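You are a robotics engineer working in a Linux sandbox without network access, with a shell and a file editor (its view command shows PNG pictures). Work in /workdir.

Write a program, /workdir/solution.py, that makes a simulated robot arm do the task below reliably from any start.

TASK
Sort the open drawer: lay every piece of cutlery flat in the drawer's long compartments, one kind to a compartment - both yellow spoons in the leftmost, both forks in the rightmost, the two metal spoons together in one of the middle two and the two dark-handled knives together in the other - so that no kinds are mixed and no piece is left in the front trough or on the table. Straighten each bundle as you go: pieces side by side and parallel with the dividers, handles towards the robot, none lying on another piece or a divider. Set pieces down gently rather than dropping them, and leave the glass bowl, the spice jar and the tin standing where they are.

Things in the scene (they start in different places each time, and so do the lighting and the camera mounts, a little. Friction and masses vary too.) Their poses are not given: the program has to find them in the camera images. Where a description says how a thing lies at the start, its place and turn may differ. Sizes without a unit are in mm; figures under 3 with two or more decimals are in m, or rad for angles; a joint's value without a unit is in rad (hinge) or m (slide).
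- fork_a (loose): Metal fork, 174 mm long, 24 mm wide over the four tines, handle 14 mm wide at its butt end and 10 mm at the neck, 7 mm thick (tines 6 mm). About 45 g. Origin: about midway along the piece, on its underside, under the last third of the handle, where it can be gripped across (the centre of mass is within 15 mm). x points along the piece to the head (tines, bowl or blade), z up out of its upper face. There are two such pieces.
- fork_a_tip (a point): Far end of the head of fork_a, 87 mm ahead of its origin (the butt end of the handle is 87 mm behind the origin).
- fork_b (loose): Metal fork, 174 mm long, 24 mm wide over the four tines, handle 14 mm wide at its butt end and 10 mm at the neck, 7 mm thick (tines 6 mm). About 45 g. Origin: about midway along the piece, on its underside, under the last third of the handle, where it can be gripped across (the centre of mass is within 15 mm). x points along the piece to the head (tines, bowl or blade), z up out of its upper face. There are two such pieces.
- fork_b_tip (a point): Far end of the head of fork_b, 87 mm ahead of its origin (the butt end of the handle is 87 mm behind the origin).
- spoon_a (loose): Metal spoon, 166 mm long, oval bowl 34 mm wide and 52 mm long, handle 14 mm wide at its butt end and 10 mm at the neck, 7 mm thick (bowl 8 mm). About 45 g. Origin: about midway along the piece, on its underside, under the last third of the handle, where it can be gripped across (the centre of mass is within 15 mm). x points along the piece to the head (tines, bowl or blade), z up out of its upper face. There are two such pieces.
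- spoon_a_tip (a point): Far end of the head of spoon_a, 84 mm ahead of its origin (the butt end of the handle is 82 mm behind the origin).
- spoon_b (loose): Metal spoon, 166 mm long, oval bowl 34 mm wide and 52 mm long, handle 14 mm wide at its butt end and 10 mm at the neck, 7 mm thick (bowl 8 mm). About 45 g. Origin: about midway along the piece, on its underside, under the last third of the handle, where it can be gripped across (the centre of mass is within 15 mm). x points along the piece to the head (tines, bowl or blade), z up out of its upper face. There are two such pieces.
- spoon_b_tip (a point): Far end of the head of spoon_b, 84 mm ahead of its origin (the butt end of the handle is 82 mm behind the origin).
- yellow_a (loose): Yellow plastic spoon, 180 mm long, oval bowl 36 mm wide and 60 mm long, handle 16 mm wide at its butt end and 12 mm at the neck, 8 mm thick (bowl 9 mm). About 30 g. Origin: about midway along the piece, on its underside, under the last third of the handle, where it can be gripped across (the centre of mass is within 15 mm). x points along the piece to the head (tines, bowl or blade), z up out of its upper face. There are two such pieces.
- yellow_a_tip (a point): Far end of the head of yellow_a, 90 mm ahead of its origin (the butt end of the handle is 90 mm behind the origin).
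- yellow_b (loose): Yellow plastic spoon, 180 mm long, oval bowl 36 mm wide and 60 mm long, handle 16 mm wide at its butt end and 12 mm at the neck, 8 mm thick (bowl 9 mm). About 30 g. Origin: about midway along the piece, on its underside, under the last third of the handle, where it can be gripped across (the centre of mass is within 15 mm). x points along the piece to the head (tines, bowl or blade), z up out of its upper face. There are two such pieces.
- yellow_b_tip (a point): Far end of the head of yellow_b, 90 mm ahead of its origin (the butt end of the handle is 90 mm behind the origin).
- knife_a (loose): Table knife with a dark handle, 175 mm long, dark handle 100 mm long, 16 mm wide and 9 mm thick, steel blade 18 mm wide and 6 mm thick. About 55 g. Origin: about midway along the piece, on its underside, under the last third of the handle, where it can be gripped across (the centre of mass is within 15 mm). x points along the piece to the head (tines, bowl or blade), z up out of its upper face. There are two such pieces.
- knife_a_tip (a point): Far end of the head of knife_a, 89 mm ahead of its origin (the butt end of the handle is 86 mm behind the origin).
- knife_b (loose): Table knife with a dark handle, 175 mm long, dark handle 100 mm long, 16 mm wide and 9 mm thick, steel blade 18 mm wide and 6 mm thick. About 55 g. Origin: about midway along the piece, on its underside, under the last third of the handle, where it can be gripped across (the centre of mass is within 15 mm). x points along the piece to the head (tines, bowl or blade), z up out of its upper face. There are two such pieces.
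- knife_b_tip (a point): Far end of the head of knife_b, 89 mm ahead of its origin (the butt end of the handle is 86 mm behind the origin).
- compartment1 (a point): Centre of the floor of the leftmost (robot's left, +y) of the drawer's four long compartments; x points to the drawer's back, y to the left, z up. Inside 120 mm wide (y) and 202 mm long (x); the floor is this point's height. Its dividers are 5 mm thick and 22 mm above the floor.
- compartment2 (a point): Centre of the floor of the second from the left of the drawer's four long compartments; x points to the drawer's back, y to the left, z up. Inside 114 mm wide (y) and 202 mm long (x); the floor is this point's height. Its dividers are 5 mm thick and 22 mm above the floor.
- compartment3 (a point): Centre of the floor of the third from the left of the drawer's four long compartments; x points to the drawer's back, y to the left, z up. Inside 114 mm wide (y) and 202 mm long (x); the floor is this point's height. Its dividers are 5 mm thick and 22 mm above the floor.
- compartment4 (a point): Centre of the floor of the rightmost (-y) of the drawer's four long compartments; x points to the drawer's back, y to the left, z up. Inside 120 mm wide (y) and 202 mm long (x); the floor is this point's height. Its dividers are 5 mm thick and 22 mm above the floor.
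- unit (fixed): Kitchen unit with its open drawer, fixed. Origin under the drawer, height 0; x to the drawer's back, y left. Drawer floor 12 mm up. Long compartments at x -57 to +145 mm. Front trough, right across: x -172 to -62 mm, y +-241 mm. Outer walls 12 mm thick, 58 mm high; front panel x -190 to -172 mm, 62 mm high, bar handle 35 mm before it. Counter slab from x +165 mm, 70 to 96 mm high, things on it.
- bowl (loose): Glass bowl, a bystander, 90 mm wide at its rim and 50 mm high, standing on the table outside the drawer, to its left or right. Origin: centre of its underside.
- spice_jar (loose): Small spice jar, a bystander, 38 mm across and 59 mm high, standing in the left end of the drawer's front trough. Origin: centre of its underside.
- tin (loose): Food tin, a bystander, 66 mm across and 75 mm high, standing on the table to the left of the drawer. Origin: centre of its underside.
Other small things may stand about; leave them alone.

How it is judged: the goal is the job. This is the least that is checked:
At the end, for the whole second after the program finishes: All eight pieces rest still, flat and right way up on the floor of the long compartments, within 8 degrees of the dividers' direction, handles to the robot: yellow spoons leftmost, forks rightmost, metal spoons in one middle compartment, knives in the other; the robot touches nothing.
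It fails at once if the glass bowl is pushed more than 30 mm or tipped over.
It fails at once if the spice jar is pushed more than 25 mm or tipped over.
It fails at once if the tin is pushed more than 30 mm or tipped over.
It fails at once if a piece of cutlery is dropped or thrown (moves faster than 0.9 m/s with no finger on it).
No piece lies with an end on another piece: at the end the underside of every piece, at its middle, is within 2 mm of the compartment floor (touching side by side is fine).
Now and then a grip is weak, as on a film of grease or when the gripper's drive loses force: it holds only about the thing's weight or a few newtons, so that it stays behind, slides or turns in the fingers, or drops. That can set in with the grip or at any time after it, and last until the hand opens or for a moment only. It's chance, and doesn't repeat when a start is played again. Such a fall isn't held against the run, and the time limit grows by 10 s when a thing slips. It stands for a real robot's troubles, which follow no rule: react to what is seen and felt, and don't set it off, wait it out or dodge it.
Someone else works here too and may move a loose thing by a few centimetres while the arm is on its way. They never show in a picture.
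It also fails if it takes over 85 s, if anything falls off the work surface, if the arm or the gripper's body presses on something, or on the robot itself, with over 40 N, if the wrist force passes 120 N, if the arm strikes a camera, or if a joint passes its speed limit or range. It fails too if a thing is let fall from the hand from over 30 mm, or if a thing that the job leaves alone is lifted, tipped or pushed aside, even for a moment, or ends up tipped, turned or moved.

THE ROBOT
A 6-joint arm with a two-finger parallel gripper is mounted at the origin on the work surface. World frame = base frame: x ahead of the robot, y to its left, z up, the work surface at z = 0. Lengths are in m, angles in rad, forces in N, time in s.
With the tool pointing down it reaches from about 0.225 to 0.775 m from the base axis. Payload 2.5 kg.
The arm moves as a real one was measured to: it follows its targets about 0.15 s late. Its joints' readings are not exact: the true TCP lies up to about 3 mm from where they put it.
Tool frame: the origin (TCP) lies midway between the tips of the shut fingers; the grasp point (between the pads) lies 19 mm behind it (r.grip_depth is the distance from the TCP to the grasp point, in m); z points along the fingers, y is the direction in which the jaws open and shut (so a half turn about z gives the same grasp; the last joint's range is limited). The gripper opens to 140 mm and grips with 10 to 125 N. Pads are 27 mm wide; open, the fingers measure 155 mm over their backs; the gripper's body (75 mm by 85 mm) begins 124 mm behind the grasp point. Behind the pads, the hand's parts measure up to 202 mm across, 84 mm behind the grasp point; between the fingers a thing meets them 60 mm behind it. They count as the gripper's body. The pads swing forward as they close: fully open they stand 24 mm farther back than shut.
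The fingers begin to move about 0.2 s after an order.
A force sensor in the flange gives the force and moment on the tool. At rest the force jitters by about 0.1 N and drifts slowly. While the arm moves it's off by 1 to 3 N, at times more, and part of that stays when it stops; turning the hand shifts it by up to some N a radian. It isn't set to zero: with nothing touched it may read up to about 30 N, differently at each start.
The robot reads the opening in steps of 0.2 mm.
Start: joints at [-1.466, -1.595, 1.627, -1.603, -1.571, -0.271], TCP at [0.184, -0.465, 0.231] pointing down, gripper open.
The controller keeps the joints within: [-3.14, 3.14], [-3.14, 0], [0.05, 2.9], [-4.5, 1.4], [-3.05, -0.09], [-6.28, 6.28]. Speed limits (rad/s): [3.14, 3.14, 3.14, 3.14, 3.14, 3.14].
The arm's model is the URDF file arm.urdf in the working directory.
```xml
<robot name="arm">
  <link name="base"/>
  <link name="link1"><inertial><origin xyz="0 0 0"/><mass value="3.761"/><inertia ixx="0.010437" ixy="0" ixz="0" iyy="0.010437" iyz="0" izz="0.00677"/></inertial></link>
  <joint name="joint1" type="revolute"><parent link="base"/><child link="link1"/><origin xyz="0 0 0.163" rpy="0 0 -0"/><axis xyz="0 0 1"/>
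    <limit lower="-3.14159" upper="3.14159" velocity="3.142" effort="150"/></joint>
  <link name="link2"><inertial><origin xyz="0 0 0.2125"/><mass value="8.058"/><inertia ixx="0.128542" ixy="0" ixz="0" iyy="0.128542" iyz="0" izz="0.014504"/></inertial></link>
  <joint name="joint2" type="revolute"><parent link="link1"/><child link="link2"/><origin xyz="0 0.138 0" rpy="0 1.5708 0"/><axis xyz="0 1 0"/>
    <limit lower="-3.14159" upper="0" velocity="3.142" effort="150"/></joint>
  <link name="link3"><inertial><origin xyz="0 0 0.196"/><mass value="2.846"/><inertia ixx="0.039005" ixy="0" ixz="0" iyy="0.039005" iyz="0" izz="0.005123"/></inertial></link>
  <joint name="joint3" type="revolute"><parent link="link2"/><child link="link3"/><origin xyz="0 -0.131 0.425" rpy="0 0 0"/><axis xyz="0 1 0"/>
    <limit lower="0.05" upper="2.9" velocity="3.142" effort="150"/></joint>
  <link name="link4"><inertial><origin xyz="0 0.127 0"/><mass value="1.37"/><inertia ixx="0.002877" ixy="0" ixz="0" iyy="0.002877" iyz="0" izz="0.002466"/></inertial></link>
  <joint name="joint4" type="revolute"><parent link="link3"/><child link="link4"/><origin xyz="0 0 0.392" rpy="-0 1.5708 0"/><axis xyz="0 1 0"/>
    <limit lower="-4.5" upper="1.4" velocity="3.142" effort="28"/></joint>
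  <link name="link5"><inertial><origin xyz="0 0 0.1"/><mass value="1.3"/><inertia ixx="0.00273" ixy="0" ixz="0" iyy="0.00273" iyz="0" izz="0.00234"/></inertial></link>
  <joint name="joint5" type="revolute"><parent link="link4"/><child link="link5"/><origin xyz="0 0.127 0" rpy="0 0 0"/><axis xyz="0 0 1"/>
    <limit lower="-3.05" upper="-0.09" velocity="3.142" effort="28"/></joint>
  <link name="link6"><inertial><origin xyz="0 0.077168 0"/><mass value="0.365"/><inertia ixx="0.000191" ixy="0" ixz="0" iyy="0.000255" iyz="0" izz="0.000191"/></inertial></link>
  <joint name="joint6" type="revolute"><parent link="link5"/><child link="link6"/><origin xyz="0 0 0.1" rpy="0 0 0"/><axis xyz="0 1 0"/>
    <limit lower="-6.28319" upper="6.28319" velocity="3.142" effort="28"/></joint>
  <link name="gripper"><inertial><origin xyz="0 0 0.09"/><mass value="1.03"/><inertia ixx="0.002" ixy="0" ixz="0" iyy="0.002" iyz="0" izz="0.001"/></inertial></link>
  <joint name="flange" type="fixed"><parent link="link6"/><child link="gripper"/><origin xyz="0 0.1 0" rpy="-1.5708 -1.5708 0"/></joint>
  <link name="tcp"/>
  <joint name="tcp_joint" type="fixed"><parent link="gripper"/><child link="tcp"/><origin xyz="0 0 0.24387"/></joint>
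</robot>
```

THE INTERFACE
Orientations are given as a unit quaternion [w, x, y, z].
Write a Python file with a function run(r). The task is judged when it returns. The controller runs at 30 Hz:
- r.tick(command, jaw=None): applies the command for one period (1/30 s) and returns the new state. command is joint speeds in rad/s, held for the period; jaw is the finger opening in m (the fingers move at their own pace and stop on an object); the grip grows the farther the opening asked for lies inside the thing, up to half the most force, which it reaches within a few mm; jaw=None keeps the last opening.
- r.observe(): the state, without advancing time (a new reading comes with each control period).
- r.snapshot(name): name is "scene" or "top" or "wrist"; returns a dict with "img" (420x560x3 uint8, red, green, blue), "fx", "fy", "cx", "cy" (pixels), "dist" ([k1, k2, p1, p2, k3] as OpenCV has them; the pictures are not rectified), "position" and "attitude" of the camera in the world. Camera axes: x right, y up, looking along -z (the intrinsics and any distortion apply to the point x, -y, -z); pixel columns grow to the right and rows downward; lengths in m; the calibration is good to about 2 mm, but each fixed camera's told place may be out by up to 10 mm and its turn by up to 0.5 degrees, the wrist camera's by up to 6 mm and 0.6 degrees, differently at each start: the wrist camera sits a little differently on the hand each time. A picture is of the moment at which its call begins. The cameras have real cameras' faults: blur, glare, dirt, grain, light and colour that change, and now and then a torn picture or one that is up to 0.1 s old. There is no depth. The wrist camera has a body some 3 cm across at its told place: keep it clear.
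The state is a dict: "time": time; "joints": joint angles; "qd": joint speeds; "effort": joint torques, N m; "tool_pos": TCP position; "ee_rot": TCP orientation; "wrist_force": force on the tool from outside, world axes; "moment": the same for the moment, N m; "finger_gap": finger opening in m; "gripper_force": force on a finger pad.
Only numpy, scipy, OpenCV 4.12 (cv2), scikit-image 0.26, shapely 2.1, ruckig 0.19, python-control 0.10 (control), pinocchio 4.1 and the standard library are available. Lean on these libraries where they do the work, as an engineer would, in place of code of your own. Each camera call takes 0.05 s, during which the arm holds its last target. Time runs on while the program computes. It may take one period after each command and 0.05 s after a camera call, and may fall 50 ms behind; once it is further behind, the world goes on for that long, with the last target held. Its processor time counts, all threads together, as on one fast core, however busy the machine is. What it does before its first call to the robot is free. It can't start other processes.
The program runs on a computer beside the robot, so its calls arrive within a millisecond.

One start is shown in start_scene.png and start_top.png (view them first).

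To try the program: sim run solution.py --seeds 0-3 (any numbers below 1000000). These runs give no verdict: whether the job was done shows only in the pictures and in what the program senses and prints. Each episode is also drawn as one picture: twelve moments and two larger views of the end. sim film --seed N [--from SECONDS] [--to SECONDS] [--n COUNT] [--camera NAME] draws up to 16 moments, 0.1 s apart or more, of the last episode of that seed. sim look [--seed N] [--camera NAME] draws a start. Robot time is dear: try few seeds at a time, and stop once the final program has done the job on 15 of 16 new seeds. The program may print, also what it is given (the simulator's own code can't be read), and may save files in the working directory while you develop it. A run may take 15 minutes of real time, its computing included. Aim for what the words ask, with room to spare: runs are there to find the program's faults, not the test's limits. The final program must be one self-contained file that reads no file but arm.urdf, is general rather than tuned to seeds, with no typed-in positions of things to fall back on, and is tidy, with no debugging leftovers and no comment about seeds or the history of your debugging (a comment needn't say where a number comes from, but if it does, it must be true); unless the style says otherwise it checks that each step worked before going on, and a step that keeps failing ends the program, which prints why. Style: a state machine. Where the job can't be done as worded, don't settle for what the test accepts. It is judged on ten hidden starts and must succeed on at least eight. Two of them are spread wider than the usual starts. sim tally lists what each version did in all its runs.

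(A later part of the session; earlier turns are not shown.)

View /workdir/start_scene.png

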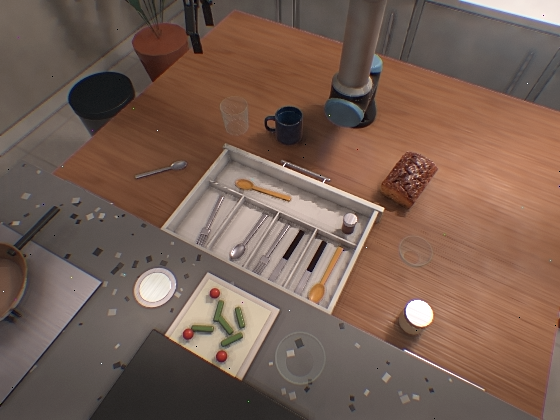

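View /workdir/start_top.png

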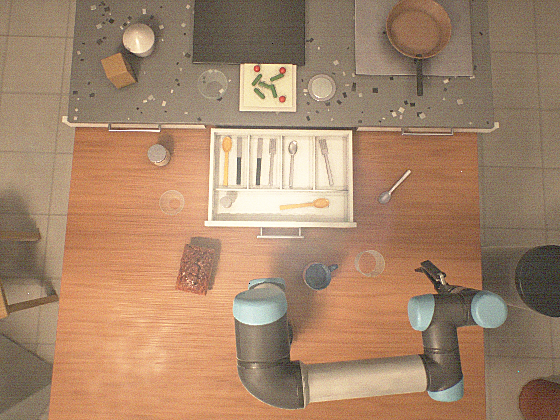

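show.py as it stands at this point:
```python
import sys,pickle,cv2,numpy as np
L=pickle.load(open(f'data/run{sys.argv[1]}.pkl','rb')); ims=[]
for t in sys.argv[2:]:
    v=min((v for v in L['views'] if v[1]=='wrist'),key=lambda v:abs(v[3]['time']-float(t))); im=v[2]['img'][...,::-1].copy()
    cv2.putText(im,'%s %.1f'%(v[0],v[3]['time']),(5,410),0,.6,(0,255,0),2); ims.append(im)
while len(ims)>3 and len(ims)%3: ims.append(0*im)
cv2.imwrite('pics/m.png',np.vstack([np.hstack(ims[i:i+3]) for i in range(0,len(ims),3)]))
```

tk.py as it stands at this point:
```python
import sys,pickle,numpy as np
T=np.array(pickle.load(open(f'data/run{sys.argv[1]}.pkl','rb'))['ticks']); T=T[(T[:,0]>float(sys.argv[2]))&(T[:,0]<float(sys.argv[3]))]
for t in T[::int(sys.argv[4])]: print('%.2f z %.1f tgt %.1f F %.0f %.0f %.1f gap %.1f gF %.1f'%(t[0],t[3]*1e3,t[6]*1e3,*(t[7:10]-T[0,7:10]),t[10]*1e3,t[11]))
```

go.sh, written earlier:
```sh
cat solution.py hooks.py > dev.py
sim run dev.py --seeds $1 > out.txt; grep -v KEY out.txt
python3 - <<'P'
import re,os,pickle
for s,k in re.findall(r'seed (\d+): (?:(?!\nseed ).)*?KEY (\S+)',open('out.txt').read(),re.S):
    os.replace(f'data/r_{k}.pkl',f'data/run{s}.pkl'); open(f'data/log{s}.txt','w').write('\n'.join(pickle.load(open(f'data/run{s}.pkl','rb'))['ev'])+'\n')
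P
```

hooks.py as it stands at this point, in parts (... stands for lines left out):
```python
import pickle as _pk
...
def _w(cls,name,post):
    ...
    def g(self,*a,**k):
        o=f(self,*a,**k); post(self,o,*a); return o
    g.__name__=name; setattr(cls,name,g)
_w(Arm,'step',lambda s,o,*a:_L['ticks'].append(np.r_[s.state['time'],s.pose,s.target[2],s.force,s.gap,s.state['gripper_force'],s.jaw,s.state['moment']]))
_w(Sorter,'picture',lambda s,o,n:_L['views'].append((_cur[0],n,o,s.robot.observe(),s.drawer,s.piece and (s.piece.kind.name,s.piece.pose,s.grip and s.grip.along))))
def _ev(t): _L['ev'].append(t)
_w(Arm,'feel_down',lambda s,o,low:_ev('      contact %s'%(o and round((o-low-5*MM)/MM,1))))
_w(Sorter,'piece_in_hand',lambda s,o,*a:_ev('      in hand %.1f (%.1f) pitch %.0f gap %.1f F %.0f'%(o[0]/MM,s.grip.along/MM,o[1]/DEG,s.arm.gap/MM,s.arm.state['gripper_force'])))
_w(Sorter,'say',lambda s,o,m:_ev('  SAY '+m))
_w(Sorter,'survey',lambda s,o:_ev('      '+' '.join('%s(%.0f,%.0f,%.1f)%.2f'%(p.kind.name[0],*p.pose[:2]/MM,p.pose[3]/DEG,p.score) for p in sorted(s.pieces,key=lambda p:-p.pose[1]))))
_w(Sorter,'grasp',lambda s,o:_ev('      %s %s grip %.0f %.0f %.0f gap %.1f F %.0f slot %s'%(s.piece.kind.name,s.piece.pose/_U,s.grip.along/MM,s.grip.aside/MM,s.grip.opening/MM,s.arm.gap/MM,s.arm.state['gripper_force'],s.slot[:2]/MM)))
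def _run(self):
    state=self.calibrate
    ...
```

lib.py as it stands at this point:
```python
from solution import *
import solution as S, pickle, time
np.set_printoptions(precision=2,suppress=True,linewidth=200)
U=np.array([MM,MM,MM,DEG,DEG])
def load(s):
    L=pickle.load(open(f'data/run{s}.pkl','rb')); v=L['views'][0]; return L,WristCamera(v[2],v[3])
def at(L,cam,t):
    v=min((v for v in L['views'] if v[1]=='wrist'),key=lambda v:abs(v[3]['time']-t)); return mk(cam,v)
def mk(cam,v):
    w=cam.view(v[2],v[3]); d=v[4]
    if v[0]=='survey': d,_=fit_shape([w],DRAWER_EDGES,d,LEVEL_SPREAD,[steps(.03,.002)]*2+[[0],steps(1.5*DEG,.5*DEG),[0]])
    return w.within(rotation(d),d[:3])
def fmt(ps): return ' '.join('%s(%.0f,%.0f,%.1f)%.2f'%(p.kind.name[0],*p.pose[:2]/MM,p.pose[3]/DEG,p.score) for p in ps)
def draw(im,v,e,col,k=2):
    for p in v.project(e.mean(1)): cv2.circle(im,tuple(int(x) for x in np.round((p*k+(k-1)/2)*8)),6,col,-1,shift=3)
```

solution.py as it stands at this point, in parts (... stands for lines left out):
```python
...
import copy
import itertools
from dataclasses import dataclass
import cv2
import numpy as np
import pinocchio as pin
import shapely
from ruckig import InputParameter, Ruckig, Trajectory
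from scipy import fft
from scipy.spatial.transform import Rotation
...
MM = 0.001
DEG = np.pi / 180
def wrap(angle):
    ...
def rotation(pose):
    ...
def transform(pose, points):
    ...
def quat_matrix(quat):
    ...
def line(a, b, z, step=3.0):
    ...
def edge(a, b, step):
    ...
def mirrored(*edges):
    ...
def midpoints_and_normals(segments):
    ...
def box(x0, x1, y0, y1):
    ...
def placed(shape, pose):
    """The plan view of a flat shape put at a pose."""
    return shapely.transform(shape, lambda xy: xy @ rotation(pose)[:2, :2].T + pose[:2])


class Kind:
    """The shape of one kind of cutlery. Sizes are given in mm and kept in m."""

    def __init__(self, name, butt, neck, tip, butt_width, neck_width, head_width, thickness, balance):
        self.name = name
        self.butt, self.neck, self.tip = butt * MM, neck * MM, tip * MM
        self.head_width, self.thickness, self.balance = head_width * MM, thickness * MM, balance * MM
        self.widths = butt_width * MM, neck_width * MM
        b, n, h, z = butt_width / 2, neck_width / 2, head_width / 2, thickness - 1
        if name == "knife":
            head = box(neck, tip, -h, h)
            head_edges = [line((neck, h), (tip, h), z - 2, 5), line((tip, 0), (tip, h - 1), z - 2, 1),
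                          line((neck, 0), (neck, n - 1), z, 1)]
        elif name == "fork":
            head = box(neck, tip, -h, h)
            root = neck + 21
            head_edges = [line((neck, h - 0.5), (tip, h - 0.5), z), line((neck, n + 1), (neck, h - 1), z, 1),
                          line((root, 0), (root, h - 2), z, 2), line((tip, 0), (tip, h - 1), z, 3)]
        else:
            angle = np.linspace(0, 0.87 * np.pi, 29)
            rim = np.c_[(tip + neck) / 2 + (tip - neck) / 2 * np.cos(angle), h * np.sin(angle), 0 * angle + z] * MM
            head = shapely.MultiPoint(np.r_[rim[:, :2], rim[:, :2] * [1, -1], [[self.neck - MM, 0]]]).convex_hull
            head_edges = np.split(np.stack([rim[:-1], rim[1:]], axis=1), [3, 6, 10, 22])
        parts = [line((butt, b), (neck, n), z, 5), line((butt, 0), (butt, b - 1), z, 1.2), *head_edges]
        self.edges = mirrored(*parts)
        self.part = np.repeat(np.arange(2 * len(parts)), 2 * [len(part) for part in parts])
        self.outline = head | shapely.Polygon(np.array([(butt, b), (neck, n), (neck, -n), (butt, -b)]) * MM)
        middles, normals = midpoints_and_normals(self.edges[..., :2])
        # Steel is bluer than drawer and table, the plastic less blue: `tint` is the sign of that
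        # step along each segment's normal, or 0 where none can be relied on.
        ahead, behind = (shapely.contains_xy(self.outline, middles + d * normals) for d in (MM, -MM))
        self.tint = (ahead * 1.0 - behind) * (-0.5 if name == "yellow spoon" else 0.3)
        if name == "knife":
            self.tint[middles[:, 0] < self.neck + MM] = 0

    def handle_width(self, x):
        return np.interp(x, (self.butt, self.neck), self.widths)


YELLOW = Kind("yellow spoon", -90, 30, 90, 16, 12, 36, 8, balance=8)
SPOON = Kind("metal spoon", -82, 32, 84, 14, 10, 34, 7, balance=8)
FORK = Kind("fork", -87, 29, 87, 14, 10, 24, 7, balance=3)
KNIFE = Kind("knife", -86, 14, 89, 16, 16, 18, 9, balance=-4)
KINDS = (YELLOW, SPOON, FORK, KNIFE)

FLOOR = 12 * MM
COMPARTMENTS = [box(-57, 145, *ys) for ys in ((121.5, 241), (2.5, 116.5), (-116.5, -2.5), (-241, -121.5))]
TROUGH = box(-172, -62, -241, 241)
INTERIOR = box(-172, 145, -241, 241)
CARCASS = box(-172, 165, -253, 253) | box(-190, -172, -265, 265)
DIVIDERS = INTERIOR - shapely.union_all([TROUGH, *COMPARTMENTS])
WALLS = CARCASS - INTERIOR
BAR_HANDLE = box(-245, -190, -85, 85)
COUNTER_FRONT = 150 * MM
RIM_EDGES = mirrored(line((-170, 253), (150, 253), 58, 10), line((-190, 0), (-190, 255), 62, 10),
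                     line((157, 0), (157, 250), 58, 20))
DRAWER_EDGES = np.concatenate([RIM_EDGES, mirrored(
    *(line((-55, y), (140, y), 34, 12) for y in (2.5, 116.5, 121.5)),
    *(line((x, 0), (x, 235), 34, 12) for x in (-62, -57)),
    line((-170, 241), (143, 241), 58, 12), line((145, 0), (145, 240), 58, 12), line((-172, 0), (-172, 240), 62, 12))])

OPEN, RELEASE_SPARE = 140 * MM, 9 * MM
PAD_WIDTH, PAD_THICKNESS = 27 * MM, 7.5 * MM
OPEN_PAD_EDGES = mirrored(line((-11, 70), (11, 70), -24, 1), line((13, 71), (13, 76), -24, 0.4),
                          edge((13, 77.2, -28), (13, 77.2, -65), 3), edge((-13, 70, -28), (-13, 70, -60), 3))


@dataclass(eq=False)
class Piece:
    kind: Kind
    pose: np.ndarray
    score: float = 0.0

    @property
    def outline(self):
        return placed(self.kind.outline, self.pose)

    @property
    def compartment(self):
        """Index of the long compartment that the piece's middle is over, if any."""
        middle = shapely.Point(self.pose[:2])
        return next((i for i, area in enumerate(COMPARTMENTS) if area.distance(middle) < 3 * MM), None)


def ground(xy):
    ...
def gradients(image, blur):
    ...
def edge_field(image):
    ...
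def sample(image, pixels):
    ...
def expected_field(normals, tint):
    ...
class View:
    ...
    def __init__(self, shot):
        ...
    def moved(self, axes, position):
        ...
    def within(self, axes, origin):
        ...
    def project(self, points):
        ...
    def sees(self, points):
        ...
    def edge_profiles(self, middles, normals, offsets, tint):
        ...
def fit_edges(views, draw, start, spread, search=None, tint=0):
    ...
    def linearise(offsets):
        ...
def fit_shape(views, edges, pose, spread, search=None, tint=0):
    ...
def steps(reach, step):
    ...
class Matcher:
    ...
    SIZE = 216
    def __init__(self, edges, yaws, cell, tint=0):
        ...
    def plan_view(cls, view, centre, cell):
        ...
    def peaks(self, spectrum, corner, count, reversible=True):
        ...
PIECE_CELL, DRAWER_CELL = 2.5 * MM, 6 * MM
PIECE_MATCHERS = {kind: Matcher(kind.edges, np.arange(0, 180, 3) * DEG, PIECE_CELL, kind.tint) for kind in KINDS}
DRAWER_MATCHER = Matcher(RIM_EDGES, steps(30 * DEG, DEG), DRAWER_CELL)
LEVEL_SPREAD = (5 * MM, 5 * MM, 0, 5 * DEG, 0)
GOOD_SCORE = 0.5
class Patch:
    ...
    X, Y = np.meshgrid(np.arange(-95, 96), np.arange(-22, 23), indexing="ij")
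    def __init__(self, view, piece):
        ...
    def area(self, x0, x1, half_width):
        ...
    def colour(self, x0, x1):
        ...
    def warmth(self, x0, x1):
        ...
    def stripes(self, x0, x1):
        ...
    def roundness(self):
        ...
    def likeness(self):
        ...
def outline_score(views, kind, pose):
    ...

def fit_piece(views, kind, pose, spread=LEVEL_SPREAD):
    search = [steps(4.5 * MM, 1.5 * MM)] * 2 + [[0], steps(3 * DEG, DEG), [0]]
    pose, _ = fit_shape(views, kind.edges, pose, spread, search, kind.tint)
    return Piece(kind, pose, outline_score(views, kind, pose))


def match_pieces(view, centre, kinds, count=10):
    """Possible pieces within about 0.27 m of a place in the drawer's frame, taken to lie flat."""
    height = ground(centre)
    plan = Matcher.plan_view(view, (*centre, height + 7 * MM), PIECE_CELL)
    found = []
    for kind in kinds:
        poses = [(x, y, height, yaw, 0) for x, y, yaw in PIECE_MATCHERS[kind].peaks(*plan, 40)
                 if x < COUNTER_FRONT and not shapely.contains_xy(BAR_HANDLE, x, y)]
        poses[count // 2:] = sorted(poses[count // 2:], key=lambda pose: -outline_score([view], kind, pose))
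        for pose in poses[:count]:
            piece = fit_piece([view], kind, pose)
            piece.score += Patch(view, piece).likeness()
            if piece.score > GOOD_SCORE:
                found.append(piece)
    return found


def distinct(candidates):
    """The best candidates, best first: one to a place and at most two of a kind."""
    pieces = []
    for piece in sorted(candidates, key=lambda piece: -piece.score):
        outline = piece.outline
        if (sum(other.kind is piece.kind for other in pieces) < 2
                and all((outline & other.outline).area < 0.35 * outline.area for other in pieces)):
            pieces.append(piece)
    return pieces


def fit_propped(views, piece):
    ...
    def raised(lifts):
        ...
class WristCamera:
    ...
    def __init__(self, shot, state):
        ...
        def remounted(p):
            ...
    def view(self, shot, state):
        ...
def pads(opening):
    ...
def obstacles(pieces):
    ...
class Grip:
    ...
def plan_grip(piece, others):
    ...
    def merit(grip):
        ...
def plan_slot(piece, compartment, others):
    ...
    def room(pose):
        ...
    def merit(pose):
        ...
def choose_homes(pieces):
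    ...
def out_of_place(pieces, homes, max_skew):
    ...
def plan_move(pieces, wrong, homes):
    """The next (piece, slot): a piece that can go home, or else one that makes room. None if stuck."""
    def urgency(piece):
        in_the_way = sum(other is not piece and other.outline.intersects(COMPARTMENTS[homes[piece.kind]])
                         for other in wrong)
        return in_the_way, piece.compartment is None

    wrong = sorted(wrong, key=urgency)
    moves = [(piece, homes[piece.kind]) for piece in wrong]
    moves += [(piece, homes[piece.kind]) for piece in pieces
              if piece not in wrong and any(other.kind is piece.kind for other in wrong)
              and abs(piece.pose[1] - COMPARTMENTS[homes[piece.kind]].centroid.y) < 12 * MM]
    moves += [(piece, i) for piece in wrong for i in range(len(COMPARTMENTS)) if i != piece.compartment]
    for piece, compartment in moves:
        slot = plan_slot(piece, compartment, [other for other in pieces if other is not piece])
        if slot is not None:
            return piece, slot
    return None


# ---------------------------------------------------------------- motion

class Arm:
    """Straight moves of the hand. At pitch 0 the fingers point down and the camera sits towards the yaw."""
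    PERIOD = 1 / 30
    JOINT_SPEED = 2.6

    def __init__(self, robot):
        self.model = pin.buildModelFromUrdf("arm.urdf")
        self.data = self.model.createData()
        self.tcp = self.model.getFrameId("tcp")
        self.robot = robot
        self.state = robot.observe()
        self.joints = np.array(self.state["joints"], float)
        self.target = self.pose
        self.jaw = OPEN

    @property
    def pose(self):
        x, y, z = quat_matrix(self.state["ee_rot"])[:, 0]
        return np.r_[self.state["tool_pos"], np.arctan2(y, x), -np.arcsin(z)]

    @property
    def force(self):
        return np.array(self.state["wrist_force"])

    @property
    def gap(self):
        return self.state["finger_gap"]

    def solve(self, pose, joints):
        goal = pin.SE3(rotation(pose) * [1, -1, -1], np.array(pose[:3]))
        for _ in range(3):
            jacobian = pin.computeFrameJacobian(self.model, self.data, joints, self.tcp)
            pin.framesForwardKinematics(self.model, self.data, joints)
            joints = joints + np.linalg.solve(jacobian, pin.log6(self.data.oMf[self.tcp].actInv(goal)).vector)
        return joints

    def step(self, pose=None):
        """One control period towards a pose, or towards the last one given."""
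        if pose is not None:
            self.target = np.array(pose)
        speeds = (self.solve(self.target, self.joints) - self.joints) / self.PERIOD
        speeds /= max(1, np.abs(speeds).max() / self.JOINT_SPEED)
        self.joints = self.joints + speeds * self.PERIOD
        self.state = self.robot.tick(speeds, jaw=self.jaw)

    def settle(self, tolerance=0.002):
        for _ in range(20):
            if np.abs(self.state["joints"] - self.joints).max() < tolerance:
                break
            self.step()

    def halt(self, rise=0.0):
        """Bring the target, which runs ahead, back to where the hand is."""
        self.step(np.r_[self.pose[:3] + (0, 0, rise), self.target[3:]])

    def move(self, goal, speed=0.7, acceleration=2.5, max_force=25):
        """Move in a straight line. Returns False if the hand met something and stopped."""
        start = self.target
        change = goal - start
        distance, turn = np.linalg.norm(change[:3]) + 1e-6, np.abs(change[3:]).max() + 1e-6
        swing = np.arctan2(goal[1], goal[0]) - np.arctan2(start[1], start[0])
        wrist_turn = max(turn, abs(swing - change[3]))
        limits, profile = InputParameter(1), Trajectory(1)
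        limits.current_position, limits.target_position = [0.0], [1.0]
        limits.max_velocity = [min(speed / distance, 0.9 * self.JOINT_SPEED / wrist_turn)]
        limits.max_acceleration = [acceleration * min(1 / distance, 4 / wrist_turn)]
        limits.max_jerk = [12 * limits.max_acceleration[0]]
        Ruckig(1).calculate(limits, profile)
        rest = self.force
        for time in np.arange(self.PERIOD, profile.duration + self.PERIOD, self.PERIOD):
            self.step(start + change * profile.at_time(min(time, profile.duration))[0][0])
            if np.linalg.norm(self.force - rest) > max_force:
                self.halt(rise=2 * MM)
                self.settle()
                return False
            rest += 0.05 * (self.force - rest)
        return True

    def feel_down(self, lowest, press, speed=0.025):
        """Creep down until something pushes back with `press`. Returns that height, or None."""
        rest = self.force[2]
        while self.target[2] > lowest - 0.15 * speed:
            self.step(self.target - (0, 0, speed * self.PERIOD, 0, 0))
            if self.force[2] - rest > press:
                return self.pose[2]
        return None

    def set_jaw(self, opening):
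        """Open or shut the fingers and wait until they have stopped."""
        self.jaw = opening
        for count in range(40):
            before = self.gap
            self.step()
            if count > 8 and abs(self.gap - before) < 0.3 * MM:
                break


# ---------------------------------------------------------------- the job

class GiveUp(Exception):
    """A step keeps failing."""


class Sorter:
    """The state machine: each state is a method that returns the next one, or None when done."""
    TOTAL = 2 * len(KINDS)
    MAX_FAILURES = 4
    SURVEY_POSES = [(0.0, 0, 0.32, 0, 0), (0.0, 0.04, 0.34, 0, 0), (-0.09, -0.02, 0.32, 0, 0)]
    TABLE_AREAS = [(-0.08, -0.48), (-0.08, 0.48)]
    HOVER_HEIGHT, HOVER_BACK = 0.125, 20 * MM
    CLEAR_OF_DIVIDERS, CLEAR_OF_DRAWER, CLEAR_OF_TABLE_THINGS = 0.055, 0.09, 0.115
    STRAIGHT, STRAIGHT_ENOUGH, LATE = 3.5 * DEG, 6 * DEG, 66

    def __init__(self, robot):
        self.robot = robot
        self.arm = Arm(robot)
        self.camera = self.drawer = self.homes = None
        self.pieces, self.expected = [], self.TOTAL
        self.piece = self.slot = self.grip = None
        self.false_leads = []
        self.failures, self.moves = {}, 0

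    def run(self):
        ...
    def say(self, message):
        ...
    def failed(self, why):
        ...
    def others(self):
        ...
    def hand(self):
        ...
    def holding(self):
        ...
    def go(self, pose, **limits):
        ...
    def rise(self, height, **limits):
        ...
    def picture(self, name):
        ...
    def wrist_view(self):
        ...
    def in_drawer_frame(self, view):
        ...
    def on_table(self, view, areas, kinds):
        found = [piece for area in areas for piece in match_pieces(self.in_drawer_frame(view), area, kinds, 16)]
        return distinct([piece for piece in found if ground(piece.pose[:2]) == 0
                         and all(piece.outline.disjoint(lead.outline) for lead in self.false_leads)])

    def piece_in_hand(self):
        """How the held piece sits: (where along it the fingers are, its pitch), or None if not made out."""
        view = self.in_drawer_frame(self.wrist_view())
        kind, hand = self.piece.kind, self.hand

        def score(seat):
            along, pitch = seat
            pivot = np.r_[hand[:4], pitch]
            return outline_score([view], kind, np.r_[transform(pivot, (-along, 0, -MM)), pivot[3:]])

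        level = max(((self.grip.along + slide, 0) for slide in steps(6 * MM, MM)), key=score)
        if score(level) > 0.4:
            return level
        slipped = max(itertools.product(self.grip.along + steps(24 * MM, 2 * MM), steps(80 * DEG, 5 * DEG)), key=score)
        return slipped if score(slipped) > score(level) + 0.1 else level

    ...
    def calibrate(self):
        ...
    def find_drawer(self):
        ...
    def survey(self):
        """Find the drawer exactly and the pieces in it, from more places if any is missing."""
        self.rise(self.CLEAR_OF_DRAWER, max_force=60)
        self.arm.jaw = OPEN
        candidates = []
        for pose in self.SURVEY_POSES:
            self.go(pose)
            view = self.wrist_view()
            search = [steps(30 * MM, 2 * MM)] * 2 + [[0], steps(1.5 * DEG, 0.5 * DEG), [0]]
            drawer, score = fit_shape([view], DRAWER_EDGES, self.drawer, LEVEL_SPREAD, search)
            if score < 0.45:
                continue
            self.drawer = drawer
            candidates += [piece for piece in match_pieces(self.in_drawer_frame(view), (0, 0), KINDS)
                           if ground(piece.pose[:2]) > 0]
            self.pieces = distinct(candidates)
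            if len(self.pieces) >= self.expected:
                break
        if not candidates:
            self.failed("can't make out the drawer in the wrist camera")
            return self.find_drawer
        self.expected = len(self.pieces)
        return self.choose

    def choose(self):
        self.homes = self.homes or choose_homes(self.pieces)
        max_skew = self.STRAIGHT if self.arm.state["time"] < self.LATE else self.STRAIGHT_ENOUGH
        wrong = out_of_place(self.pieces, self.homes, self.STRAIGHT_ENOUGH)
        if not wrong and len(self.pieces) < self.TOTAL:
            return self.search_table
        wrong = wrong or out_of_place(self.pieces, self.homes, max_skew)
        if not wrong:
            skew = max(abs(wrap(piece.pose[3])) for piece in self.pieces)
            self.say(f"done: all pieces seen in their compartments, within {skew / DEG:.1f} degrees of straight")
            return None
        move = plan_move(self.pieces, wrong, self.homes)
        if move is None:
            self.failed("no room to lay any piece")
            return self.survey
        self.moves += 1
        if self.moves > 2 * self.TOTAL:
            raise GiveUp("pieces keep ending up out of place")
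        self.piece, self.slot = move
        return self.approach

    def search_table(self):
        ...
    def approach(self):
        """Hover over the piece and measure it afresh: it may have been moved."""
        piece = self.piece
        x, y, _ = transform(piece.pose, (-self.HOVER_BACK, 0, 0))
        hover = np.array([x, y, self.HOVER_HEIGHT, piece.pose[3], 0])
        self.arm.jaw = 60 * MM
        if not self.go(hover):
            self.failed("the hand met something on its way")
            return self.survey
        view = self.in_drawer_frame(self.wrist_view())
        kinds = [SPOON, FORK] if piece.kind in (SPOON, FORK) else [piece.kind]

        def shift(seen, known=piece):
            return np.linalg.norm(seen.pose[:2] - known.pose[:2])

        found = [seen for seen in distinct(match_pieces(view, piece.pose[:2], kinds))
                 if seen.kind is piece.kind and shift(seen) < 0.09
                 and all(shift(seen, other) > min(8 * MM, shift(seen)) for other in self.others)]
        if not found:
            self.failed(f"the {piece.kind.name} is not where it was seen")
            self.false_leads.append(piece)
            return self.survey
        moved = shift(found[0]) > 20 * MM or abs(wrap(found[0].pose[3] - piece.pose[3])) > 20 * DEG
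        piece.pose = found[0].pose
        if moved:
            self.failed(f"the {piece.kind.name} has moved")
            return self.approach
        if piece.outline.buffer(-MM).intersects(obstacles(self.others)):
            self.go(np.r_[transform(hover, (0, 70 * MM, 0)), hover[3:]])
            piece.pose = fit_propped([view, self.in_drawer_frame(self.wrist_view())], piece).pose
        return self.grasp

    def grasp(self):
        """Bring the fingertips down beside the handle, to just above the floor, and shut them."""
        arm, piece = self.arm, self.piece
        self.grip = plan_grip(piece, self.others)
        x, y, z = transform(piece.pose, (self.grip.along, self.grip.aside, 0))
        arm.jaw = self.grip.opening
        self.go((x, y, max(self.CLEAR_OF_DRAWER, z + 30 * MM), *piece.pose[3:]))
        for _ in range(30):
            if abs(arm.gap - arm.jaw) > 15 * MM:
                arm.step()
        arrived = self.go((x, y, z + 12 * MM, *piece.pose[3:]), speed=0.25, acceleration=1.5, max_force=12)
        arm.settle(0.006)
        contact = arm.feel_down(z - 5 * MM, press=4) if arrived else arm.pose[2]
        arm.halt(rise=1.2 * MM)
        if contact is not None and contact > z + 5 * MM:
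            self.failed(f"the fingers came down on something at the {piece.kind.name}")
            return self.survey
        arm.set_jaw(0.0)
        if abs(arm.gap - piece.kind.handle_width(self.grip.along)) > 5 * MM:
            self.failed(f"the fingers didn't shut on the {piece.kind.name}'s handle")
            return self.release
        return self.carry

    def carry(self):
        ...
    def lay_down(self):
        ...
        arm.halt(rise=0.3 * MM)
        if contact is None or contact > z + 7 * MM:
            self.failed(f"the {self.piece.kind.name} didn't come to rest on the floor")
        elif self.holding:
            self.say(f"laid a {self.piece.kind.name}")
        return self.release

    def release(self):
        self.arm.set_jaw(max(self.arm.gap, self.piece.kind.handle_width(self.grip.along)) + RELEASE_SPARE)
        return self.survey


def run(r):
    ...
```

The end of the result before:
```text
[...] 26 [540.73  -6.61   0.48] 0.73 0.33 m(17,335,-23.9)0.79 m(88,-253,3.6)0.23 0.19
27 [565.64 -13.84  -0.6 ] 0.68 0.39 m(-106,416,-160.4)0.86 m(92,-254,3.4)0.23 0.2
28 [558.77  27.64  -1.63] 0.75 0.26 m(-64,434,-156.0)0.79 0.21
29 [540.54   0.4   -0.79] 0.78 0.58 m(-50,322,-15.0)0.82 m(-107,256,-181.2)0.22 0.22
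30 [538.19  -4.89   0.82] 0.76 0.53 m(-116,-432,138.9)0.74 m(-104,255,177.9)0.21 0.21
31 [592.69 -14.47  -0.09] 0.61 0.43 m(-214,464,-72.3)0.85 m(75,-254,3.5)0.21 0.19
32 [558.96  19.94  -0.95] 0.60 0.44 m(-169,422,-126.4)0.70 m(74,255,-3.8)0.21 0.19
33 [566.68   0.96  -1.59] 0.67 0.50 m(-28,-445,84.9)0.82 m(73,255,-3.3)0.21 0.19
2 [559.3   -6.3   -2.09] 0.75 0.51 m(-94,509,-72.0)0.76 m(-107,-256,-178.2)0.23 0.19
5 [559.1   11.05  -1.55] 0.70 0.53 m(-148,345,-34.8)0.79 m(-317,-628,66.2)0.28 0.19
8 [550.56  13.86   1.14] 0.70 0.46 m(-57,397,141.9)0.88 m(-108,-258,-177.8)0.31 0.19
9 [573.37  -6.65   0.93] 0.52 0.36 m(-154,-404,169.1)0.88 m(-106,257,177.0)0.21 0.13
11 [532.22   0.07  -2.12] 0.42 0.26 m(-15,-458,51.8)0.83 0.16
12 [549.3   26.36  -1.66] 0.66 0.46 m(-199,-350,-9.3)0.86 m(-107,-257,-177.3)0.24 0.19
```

```bash
cd /workdir; python3 - <<'E'
s=open('solution.py').read()
def rep(a,b):
    global s
    assert a in s,a
    s=s.replace(a,b)
rep('''kinds, count=10):
    """Possible pieces within about 0.27 m of a place in the drawer's frame, taken to lie flat."""''','''kinds, known=(), count=12):
    """Possible pieces within about 0.27 m of a place in the drawer's frame, taken to lie flat.
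    The places where the `known` pieces were last seen are tried as well."""''')
rep("area, kinds, 16)","area, kinds)")
rep("for pose in poses[:count]:","for pose in poses[:count] + [piece.pose for piece in known if piece.kind is kind and piece.flat]:")
rep('''    @property
    def compartment''','''    @property
    def flat(self):
        return self.pose[2] == ground(self.pose[:2]) and self.pose[4] == 0

    @property
    def compartment''')
rep('''    pieces = []
    for piece in sorted(candidates, key=lambda piece: -piece.score):''','''    def doubt(piece):
        return 0.07 * piece.outline.intersects(DIVIDERS) - piece.score

    pieces = []
    for piece in sorted(candidates, key=doubt):''')
rep("(0, 0), KINDS)","(0, 0), KINDS, known)"); rep("        candidates = []\n","        known, candidates = self.pieces, []\n")
rep("piece.pose[:2], kinds))","piece.pose[:2], kinds, self.pieces))")
rep("[(0.0, 0, 0.32, 0, 0), (0.0, 0.04, 0.34, 0, 0), (-0.09, -0.02, 0.32, 0, 0)]","[(-0.01, 0, 0.32, 0, 0), (-0.01, -0.07, 0.32, 0, 0), (-0.01, 0.06, 0.32, 0, 0)]")
a=s.index('    def feel_down'); b=s.index('    def set_jaw')
s=s[:a]+'''    def feel_down(self, expected, press, wanted=lambda: True):
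        """Creep down, slowest near the expected height, until something pushes back with `press`.
        Returns how far above that height it happened, or None if it didn't."""
        rest = self.force[2]
        while self.target[2] > expected - 8 * MM and wanted():
            speed = np.interp(self.target[2] - expected, (0, 6 * MM), (0.009, 0.035))
            self.step(self.target - (0, 0, speed * self.PERIOD, 0, 0))
            if self.force[2] - rest > press:
                return self.pose[2] - expected
        return None

'''+s[b:]
rep("        self.false_leads = []\n","        self.floor_error = 1.5 * MM\n        self.putting_back = False\n        self.false_leads = []\n")
rep("        self.piece, self.slot = move\n","        self.piece, self.slot = move\n        self.putting_back = False\n")
rep("shift(found[0]) > 20 * MM","shift(found[0]) > 35 * MM")
a=s.index('        arrived = self.go((x, y, z + 12'); b=s.index('    def release')
s=s[:a]+'''        z += self.floor_error
        arrived = self.go((x, y, z + 11 * MM, *piece.pose[3:]), **self.WARILY)
        arm.settle(0.006)
        contact = arm.feel_down(z, press=4) if arrived else arm.pose[2] - z
        arm.halt(rise=self.TIP_CLEARANCE)
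        if contact is not None and contact > 4.5 * MM:
            self.failed(f"the fingers came down on something at the {piece.kind.name}")
            return self.survey
        if contact is not None and piece.flat:
            self.floor_error = np.clip(self.floor_error + contact, -3 * MM, 3 * MM)
        arm.set_jaw(0.0)
        if abs(arm.gap + self.PAD_SQUEEZE - piece.kind.handle_width(self.grip.along)) > 3.5 * MM:
            self.failed(f"the fingers didn't shut on the {piece.kind.name}'s handle")
            return self.release
        return self.carry

    def carry(self):
        """Lift the piece clear of whatever lies on the way and bring it over its slot."""
        piece, slot = self.piece, self.slot
        swept = piece.outline | placed(piece.kind.outline, slot)
        if not CARCASS.contains(swept):
            height = self.CLEAR_OF_TABLE_THINGS
        elif swept.intersects(TROUGH | WALLS) or abs(wrap(piece.pose[3] - slot[3])) > 30 * DEG or not piece.flat:
            height = self.CLEAR_OF_DRAWER
        else:
            height = self.CLEAR_OF_DIVIDERS
        self.expected = len(self.pieces)
        x, y, _ = transform(slot, (self.grip.along, 0, 0))
        self.rise(height, **self.GENTLY)
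        self.arm.settle(0.015)
        while self.holding and not self.go((x, y, height, slot[3], 0), **self.GENTLY):
            self.failed(f"the {piece.kind.name} caught on something")
            height += 25 * MM
            self.rise(height, **self.GENTLY)
        return self.lay_down if self.holding else self.lost

    def lay_down(self):
        """Allow for how the piece sits in the fingers, and lower it until the floor carries it."""
        arm, piece, yaw = self.arm, self.piece, self.slot[3]
        along, pitch = self.piece_in_hand()
        if not self.holding:
            return self.lost
        tilt = np.clip(-pitch, -25 * DEG, 25 * DEG)
        droop = (piece.kind.tip + abs(along)) * abs(np.sin(pitch + tilt)) + PAD_WIDTH / 2 * abs(np.sin(tilt))
        x, y, z = transform(self.slot, (along, 0, self.floor_error + self.TIP_CLEARANCE))
        if pitch or abs(along - self.grip.along) > 4 * MM:
            self.say(f"the {piece.kind.name} has shifted in the fingers")
            self.go((x, y, max(arm.target[2], self.CLEAR_OF_DIVIDERS + droop), yaw, tilt), **self.GENTLY)
        arrived = self.go((x, y, z + droop + 10 * MM, yaw, tilt), **self.WARILY)
        arm.settle(0.006)
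        contact = arm.feel_down(z, 4, lambda: self.holding) if arrived else arm.pose[2] - z
        if arrived and contact is not None and contact > 3 * MM:
            # One end may have touched first; a little more pressure levels the piece in the fingers.
            contact = arm.feel_down(z, 8, lambda: self.holding)
        arm.halt(rise=0.2 * MM)
        if not self.holding:
            return self.lost
        if contact is not None and contact < 5 * MM:
            self.say(f"laid a {piece.kind.name} down")
            if not self.putting_back:
                self.failures.clear()
        else:
            self.failed(f"the {piece.kind.name} didn't come to rest on the floor")
            if piece.flat and not pitch and not self.putting_back:
                piece.pose, self.slot, self.putting_back = self.slot, piece.pose, True
                return self.carry
        piece.pose = self.slot
        return self.release

    def lost(self):
        self.failed(f"the {self.piece.kind.name} slipped out of the fingers")
        return self.survey

'''+s[b:]
rep("3.5 * DEG, 6 * DEG, 66\n","3.5 * DEG, 5 * DEG, 66\n    TIP_CLEARANCE, PAD_SQUEEZE = 1.0 * MM, 3.5 * MM\n    GENTLY = dict(speed=0.45, acceleration=1.5)\n    WARILY = dict(speed=0.25, acceleration=1.5, max_force=12)\n")
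rep("steps(24 * MM, 2 * MM), steps(80 * DEG, 5 * DEG)","steps(42 * MM, 3 * MM), steps(77 * DEG, 7 * DEG)")
open('solution.py','w').write(s)
s=open('hooks.py').read()
rep("lambda s,o,low:_ev('      contact %s'%(o and round((o-low-5*MM)/MM,1)))","lambda s,o,*a:_ev('      contact %s exp %.1f'%(o and round(o/MM,1),a[0]/MM))")
open('hooks.py','w').write(s)
E
bash go.sh 1,24,28,31
```

```text
seed 1: ran (48.8 s, 3.22 s of it while the program computed)
  peaks (forces smoothed over 0.04 s; joint_speed as a share of its limit): {'wrist_N': 14.91, 'joint_speed': 0.77}
  printed:
      8.6 s  laid a fork down
     16.7 s  laid a knife down
     25.9 s  laid a yellow spoon down
     37.2 s  laid a metal spoon down
     45.1 s  laid a fork down
     47.5 s  done: all pieces seen in their compartments, within 0.8 degrees of straight
seed 24: ran (53.53 s, 3.92 s of it while the program computed)
  peaks (forces smoothed over 0.04 s; joint_speed as a share of its limit): {'wrist_N': 18.94, 'joint_speed': 0.77}; upsets: ['spoon_b was moved 35 mm at 4.3 s']
  printed:
      6.3 s  the fork slipped out of the fingers
     14.1 s  laid a fork down
     22.9 s  laid a fork down
     29.7 s  the yellow spoon slipped out of the fingers
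     38.8 s  laid a yellow spoon down
     48.3 s  the metal spoon has shifted in the fingers
     49.9 s  laid a metal spoon down
     52.2 s  done: all pieces seen in their compartments, within 2.0 degrees of straight
seed 28: ran (51.09 s, 3.52 s of it while the program computed)
  peaks (forces smoothed over 0.04 s; joint_speed as a share of its limit): {'wrist_N': 16.48, 'joint_speed': 0.77}
  printed:
      8.6 s  laid a knife down
     16.8 s  laid a fork down
     25.2 s  laid a fork down
     34.7 s  laid a yellow spoon down
     46.2 s  laid a metal spoon down
     49.8 s  done: all pieces seen in their compartments, within 3.0 degrees of straight
seed 31: ran (50.96 s, 3.21 s of it while the program computed)
  peaks (forces smoothed over 0.04 s; joint_speed as a share of its limit): {'wrist_N': 15.48, 'joint_speed': 0.77}; upsets: ['spoon_b was moved 18 mm at 32.2 s']
  printed:
     10.6 s  laid a fork down
     19.3 s  laid a fork down
     28.5 s  laid a yellow spoon down
     39.4 s  laid a metal spoon down
     47.2 s  laid a yellow spoon down
     49.7 s  done: all pieces seen in their compartments, within 2.5 degrees of straight
seed 1 drawn, picture: /workdir/pics/film_26_1.png
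seed 24 drawn, picture: /workdir/pics/film_26_24.png
seed 28 drawn, picture: /workdir/pics/film_26_28.png
seed 31 drawn, picture: /workdir/pics/film_26_31.png
4 run
```

```bash
cd /workdir; cat > ends.py <<'E'
import sys,pickle,cv2,numpy as np
ims=[]
for s in sys.argv[1:]:
    im=[v for v in pickle.load(open(f'data/run{s}.pkl','rb'))['views'] if v[0]=='survey'][-1][2]['img'][:300,:,::-1].copy(); cv2.putText(im,s,(260,280),0,.8,(0,0,255),2); ims.append(im)
while len(ims)%3: ims.append(0*im)
cv2.imwrite('pics/e.png',np.vstack([np.hstack(ims[i:i+3]) for i in range(0,len(ims),3)]))
E
python3 ends.py 1 24 28 31; grep -v -e choose -e release data/log24.txt;  python3 show.py 24 4 8 31 44 48 52; python3 tk.py 24 5.6 6.3 2;python3 tk.py 24 29 29.7 2; grep '(' data/log28.txt
```

View /workdir/pics/e.png

View /workdir/pics/m.png

```text
0.0 calibrate
0.1 find_drawer
0.6 survey
      y(46,201,1.2)0.74 f(46,150,0.0)0.61 k(47,78,-1.6)0.74 k(38,38,-2.0)0.65 m(39,-37,-0.7)0.63 y(-117,-50,93.0)0.83 f(43,-177,-17.0)0.64
2.5 approach
3.9 grasp
      contact 0.0 exp 13.5
      fork [  44.9 -178.4   12.   -15.7    0. ] grip 3 0 29 gap 7.4 F 63 slot [  44. -159.]
5.9 carry
6.3 lost
  SAY the fork slipped out of the fingers
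6.3 survey
      y(46,203,0.9)0.78 f(46,150,0.1)0.60 k(47,78,-1.5)0.78 k(38,38,-2.0)0.74 m(38,-37,-0.6)0.56 y(-117,-50,93.1)0.84 f(43,-175,-17.6)0.63
8.2 approach
9.5 grasp
      contact 0.0 exp 13.5
      fork [  45.3 -177.1   12.   -16.2    0. ] grip 3 0 29 gap 7.4 F 63 slot [  44. -159.]
11.5 carry
12.5 lay_down
      in hand 3.0 (3.0) pitch 0 gap 7.4 F 63
      contact 0.2 exp 14.5
  SAY laid a fork down
14.5 survey
      y(46,203,0.7)0.77 f(46,150,0.1)0.63 k(47,78,-1.5)0.76 k(38,38,-2.1)0.73 m(38,-37,-0.7)0.59 y(-117,-50,93.1)0.84 f(42,-156,-1.9)0.57
16.5 approach
17.8 grasp
      contact -0.0 exp 13.5
      fork [ 42.7 150.1  12.    0.2   0. ] grip 3 0 29 gap 7.4 F 63 slot [  44. -193.]
19.8 carry
21.4 lay_down
      in hand 3.0 (3.0) pitch 0 gap 7.4 F 63
      contact 0.2 exp 14.5
  SAY laid a fork down
23.3 survey
      y(45,202,1.4)0.75 k(47,78,-1.5)0.76 k(38,38,-2.0)0.71 m(38,-37,-0.7)0.60 y(-117,-50,93.1)0.84 f(42,-158,-0.3)0.61 f(42,-192,-0.8)0.60
25.4 approach
27.0 grasp
      contact -0.4 exp 13.5
      yellow spoon [-118.8  -52.9   12.    92.2    0. ] grip 8 0 31 gap 9.6 F 62 slot [ 44.  157.5]
29.0 carry
29.7 lost
  SAY the yellow spoon slipped out of the fingers
29.7 survey
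      y(45,202,1.2)0.74 k(47,78,-1.5)0.76 k(38,38,-2.1)0.71 m(38,-38,-0.7)0.61 y(-117,-50,93.5)0.82 f(42,-158,-0.3)0.59 f(42,-191,-1.3)0.59
31.6 approach
33.3 grasp
      contact -0.0 exp 13.1
      yellow spoon [-119.   -53.    12.    92.7    0. ] grip 8 0 31 gap 9.6 F 62 slot [ 44.  157.5]
35.3 carry
37.2 lay_down
      in hand 7.0 (8.0) pitch 0 gap 9.6 F 62
      contact 0.6 exp 14.1
  SAY laid a yellow spoon down
39.2 survey
      y(46,203,0.8)0.78 y(47,157,0.9)0.80 k(47,78,-1.5)0.79 k(38,38,-2.1)0.75 m(38,-38,-0.6)0.58 f(42,-158,-0.3)0.63 f(42,-192,-0.9)0.60
41.2 search_table
41.6 approach
43.5 grasp
      contact 0.4 exp 1.1
      metal spoon [-115.7 -419.6    0.  -137.6    0. ] grip 8 0 29 gap 7.4 F 63 slot [ 43.  -80.5]
45.6 carry
47.8 lay_down
      in hand 13.0 (8.0) pitch 0 gap 7.4 F 63
  SAY the metal spoon has shifted in the fingers
      contact 0.3 exp 14.5
  SAY laid a metal spoon down
50.2 survey
      y(46,202,1.5)0.76 y(47,157,0.9)0.81 k(47,78,-1.5)0.77 k(38,38,-2.0)0.71 m(38,-37,-0.7)0.62 m(48,-78,-1.5)0.60 f(42,-158,-0.4)0.63 f(42,-192,-0.7)0.62
  SAY done: all pieces seen in their compartments, within 2.0 degrees of straight
5.62 z 14.0 tgt 14.5 F 0 0 0.0 gap 28.9 gF 0.0
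5.69 z 14.3 tgt 14.5 F 0 -0 -0.3 gap 28.9 gF 0.0
5.76 z 14.5 tgt 14.5 F 0 -1 0.1 gap 14.8 gF 0.0
5.83 z 14.8 tgt 14.5 F 0 -0 1.5 gap 7.4 gF 63.2
5.89 z 14.8 tgt 14.6 F 1 -0 1.8 gap 7.4 gF 63.3
5.96 z 14.9 tgt 17.5 F 1 -1 -0.2 gap 7.4 gF 63.1
6.03 z 15.8 tgt 26.5 F 0 -1 -2.2 gap 8.7 gF 50.3
6.09 z 20.1 tgt 39.0 F 0 -0 -1.8 gap 11.6 gF 3.7
6.16 z 28.5 tgt 49.7 F -1 -1 -2.5 gap 10.8 gF 0.0
6.22 z 38.7 tgt 54.5 F -1 -1 0.1 gap 0.2 gF 0.0
6.29 z 47.2 tgt 55.0 F 0 -1 0.4 gap 0.0 gF 0.0
29.01 z 14.3 tgt 14.1 F 0 0 0.0 gap 9.9 gF 59.7
29.07 z 14.4 tgt 14.2 F 3 -2 -11.1 gap 9.6 gF 62.2
29.14 z 14.4 tgt 17.1 F 2 -2 -13.9 gap 9.6 gF 61.9
29.21 z 15.4 tgt 26.3 F 2 -1 -15.7 gap 9.6 gF 61.9
29.27 z 19.9 tgt 41.8 F 2 -2 -17.5 gap 12.8 gF 20.7
29.34 z 29.5 tgt 60.3 F 1 -1 -16.4 gap 13.9 gF 3.1
29.41 z 43.7 tgt 76.4 F 3 -2 -15.6 gap 13.4 gF 0.0
29.48 z 59.6 tgt 86.3 F 3 -2 -14.6 gap 0.4 gF 0.0
29.54 z 73.3 tgt 89.8 F 2 -1 -14.3 gap 0.0 gF 0.0
29.61 z 82.4 tgt 90.0 F 3 -2 -14.5 gap 0.0 gF 0.0
29.68 z 86.9 tgt 90.0 F 2 -2 -14.3 gap 0.0 gF 0.0
      y(44,204,3.1)0.81 k(39,154,-0.9)0.74 m(47,79,0.6)0.60 y(-113,48,100.3)0.78 f(39,39,2.0)0.68 k(39,-36,-3.1)0.65 f(38,-183,17.0)0.71
      in hand -3.0 (-4.0) pitch 0 gap 11.6 F 64
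      y(44,204,2.9)0.82 m(47,80,-0.2)0.61 y(-113,48,100.4)0.78 f(39,40,0.2)0.66 k(39,-36,-3.1)0.69 k(45,-72,-0.3)0.58 f(38,-183,17.0)0.70
      in hand 4.0 (3.0) pitch 0 gap 7.4 F 63
      y(44,204,3.0)0.81 m(47,79,0.8)0.52 y(-113,48,100.4)0.79 f(39,40,-0.1)0.67 k(39,-36,-3.2)0.66 k(44,-72,-0.2)0.54 f(45,-203,0.4)0.74
      in hand 5.0 (3.0) pitch 0 gap 7.4 F 63
      y(44,204,3.0)0.82 m(47,79,0.4)0.53 y(-113,48,100.4)0.78 k(39,-36,-3.2)0.66 k(44,-72,-0.2)0.55 f(46,-169,0.4)0.73 f(45,-203,0.3)0.73
      in hand 9.0 (8.0) pitch 0 gap 9.6 F 62
      y(44,204,2.9)0.81 y(48,163,1.0)0.80 m(47,81,-1.2)0.60 k(39,-36,-3.1)0.65 k(44,-72,-0.2)0.59 f(46,-169,0.4)0.76 f(45,-203,0.3)0.74
      in hand 9.0 (8.0) pitch 0 gap 10.8 F 16
      y(44,204,2.9)0.81 y(48,163,1.0)0.80 m(47,80,1.0)0.51 m(46,36,1.0)0.62 k(39,-36,-3.0)0.65 k(44,-72,-0.2)0.65 f(46,-169,0.4)0.74 f(46,-203,0.3)0.75
```

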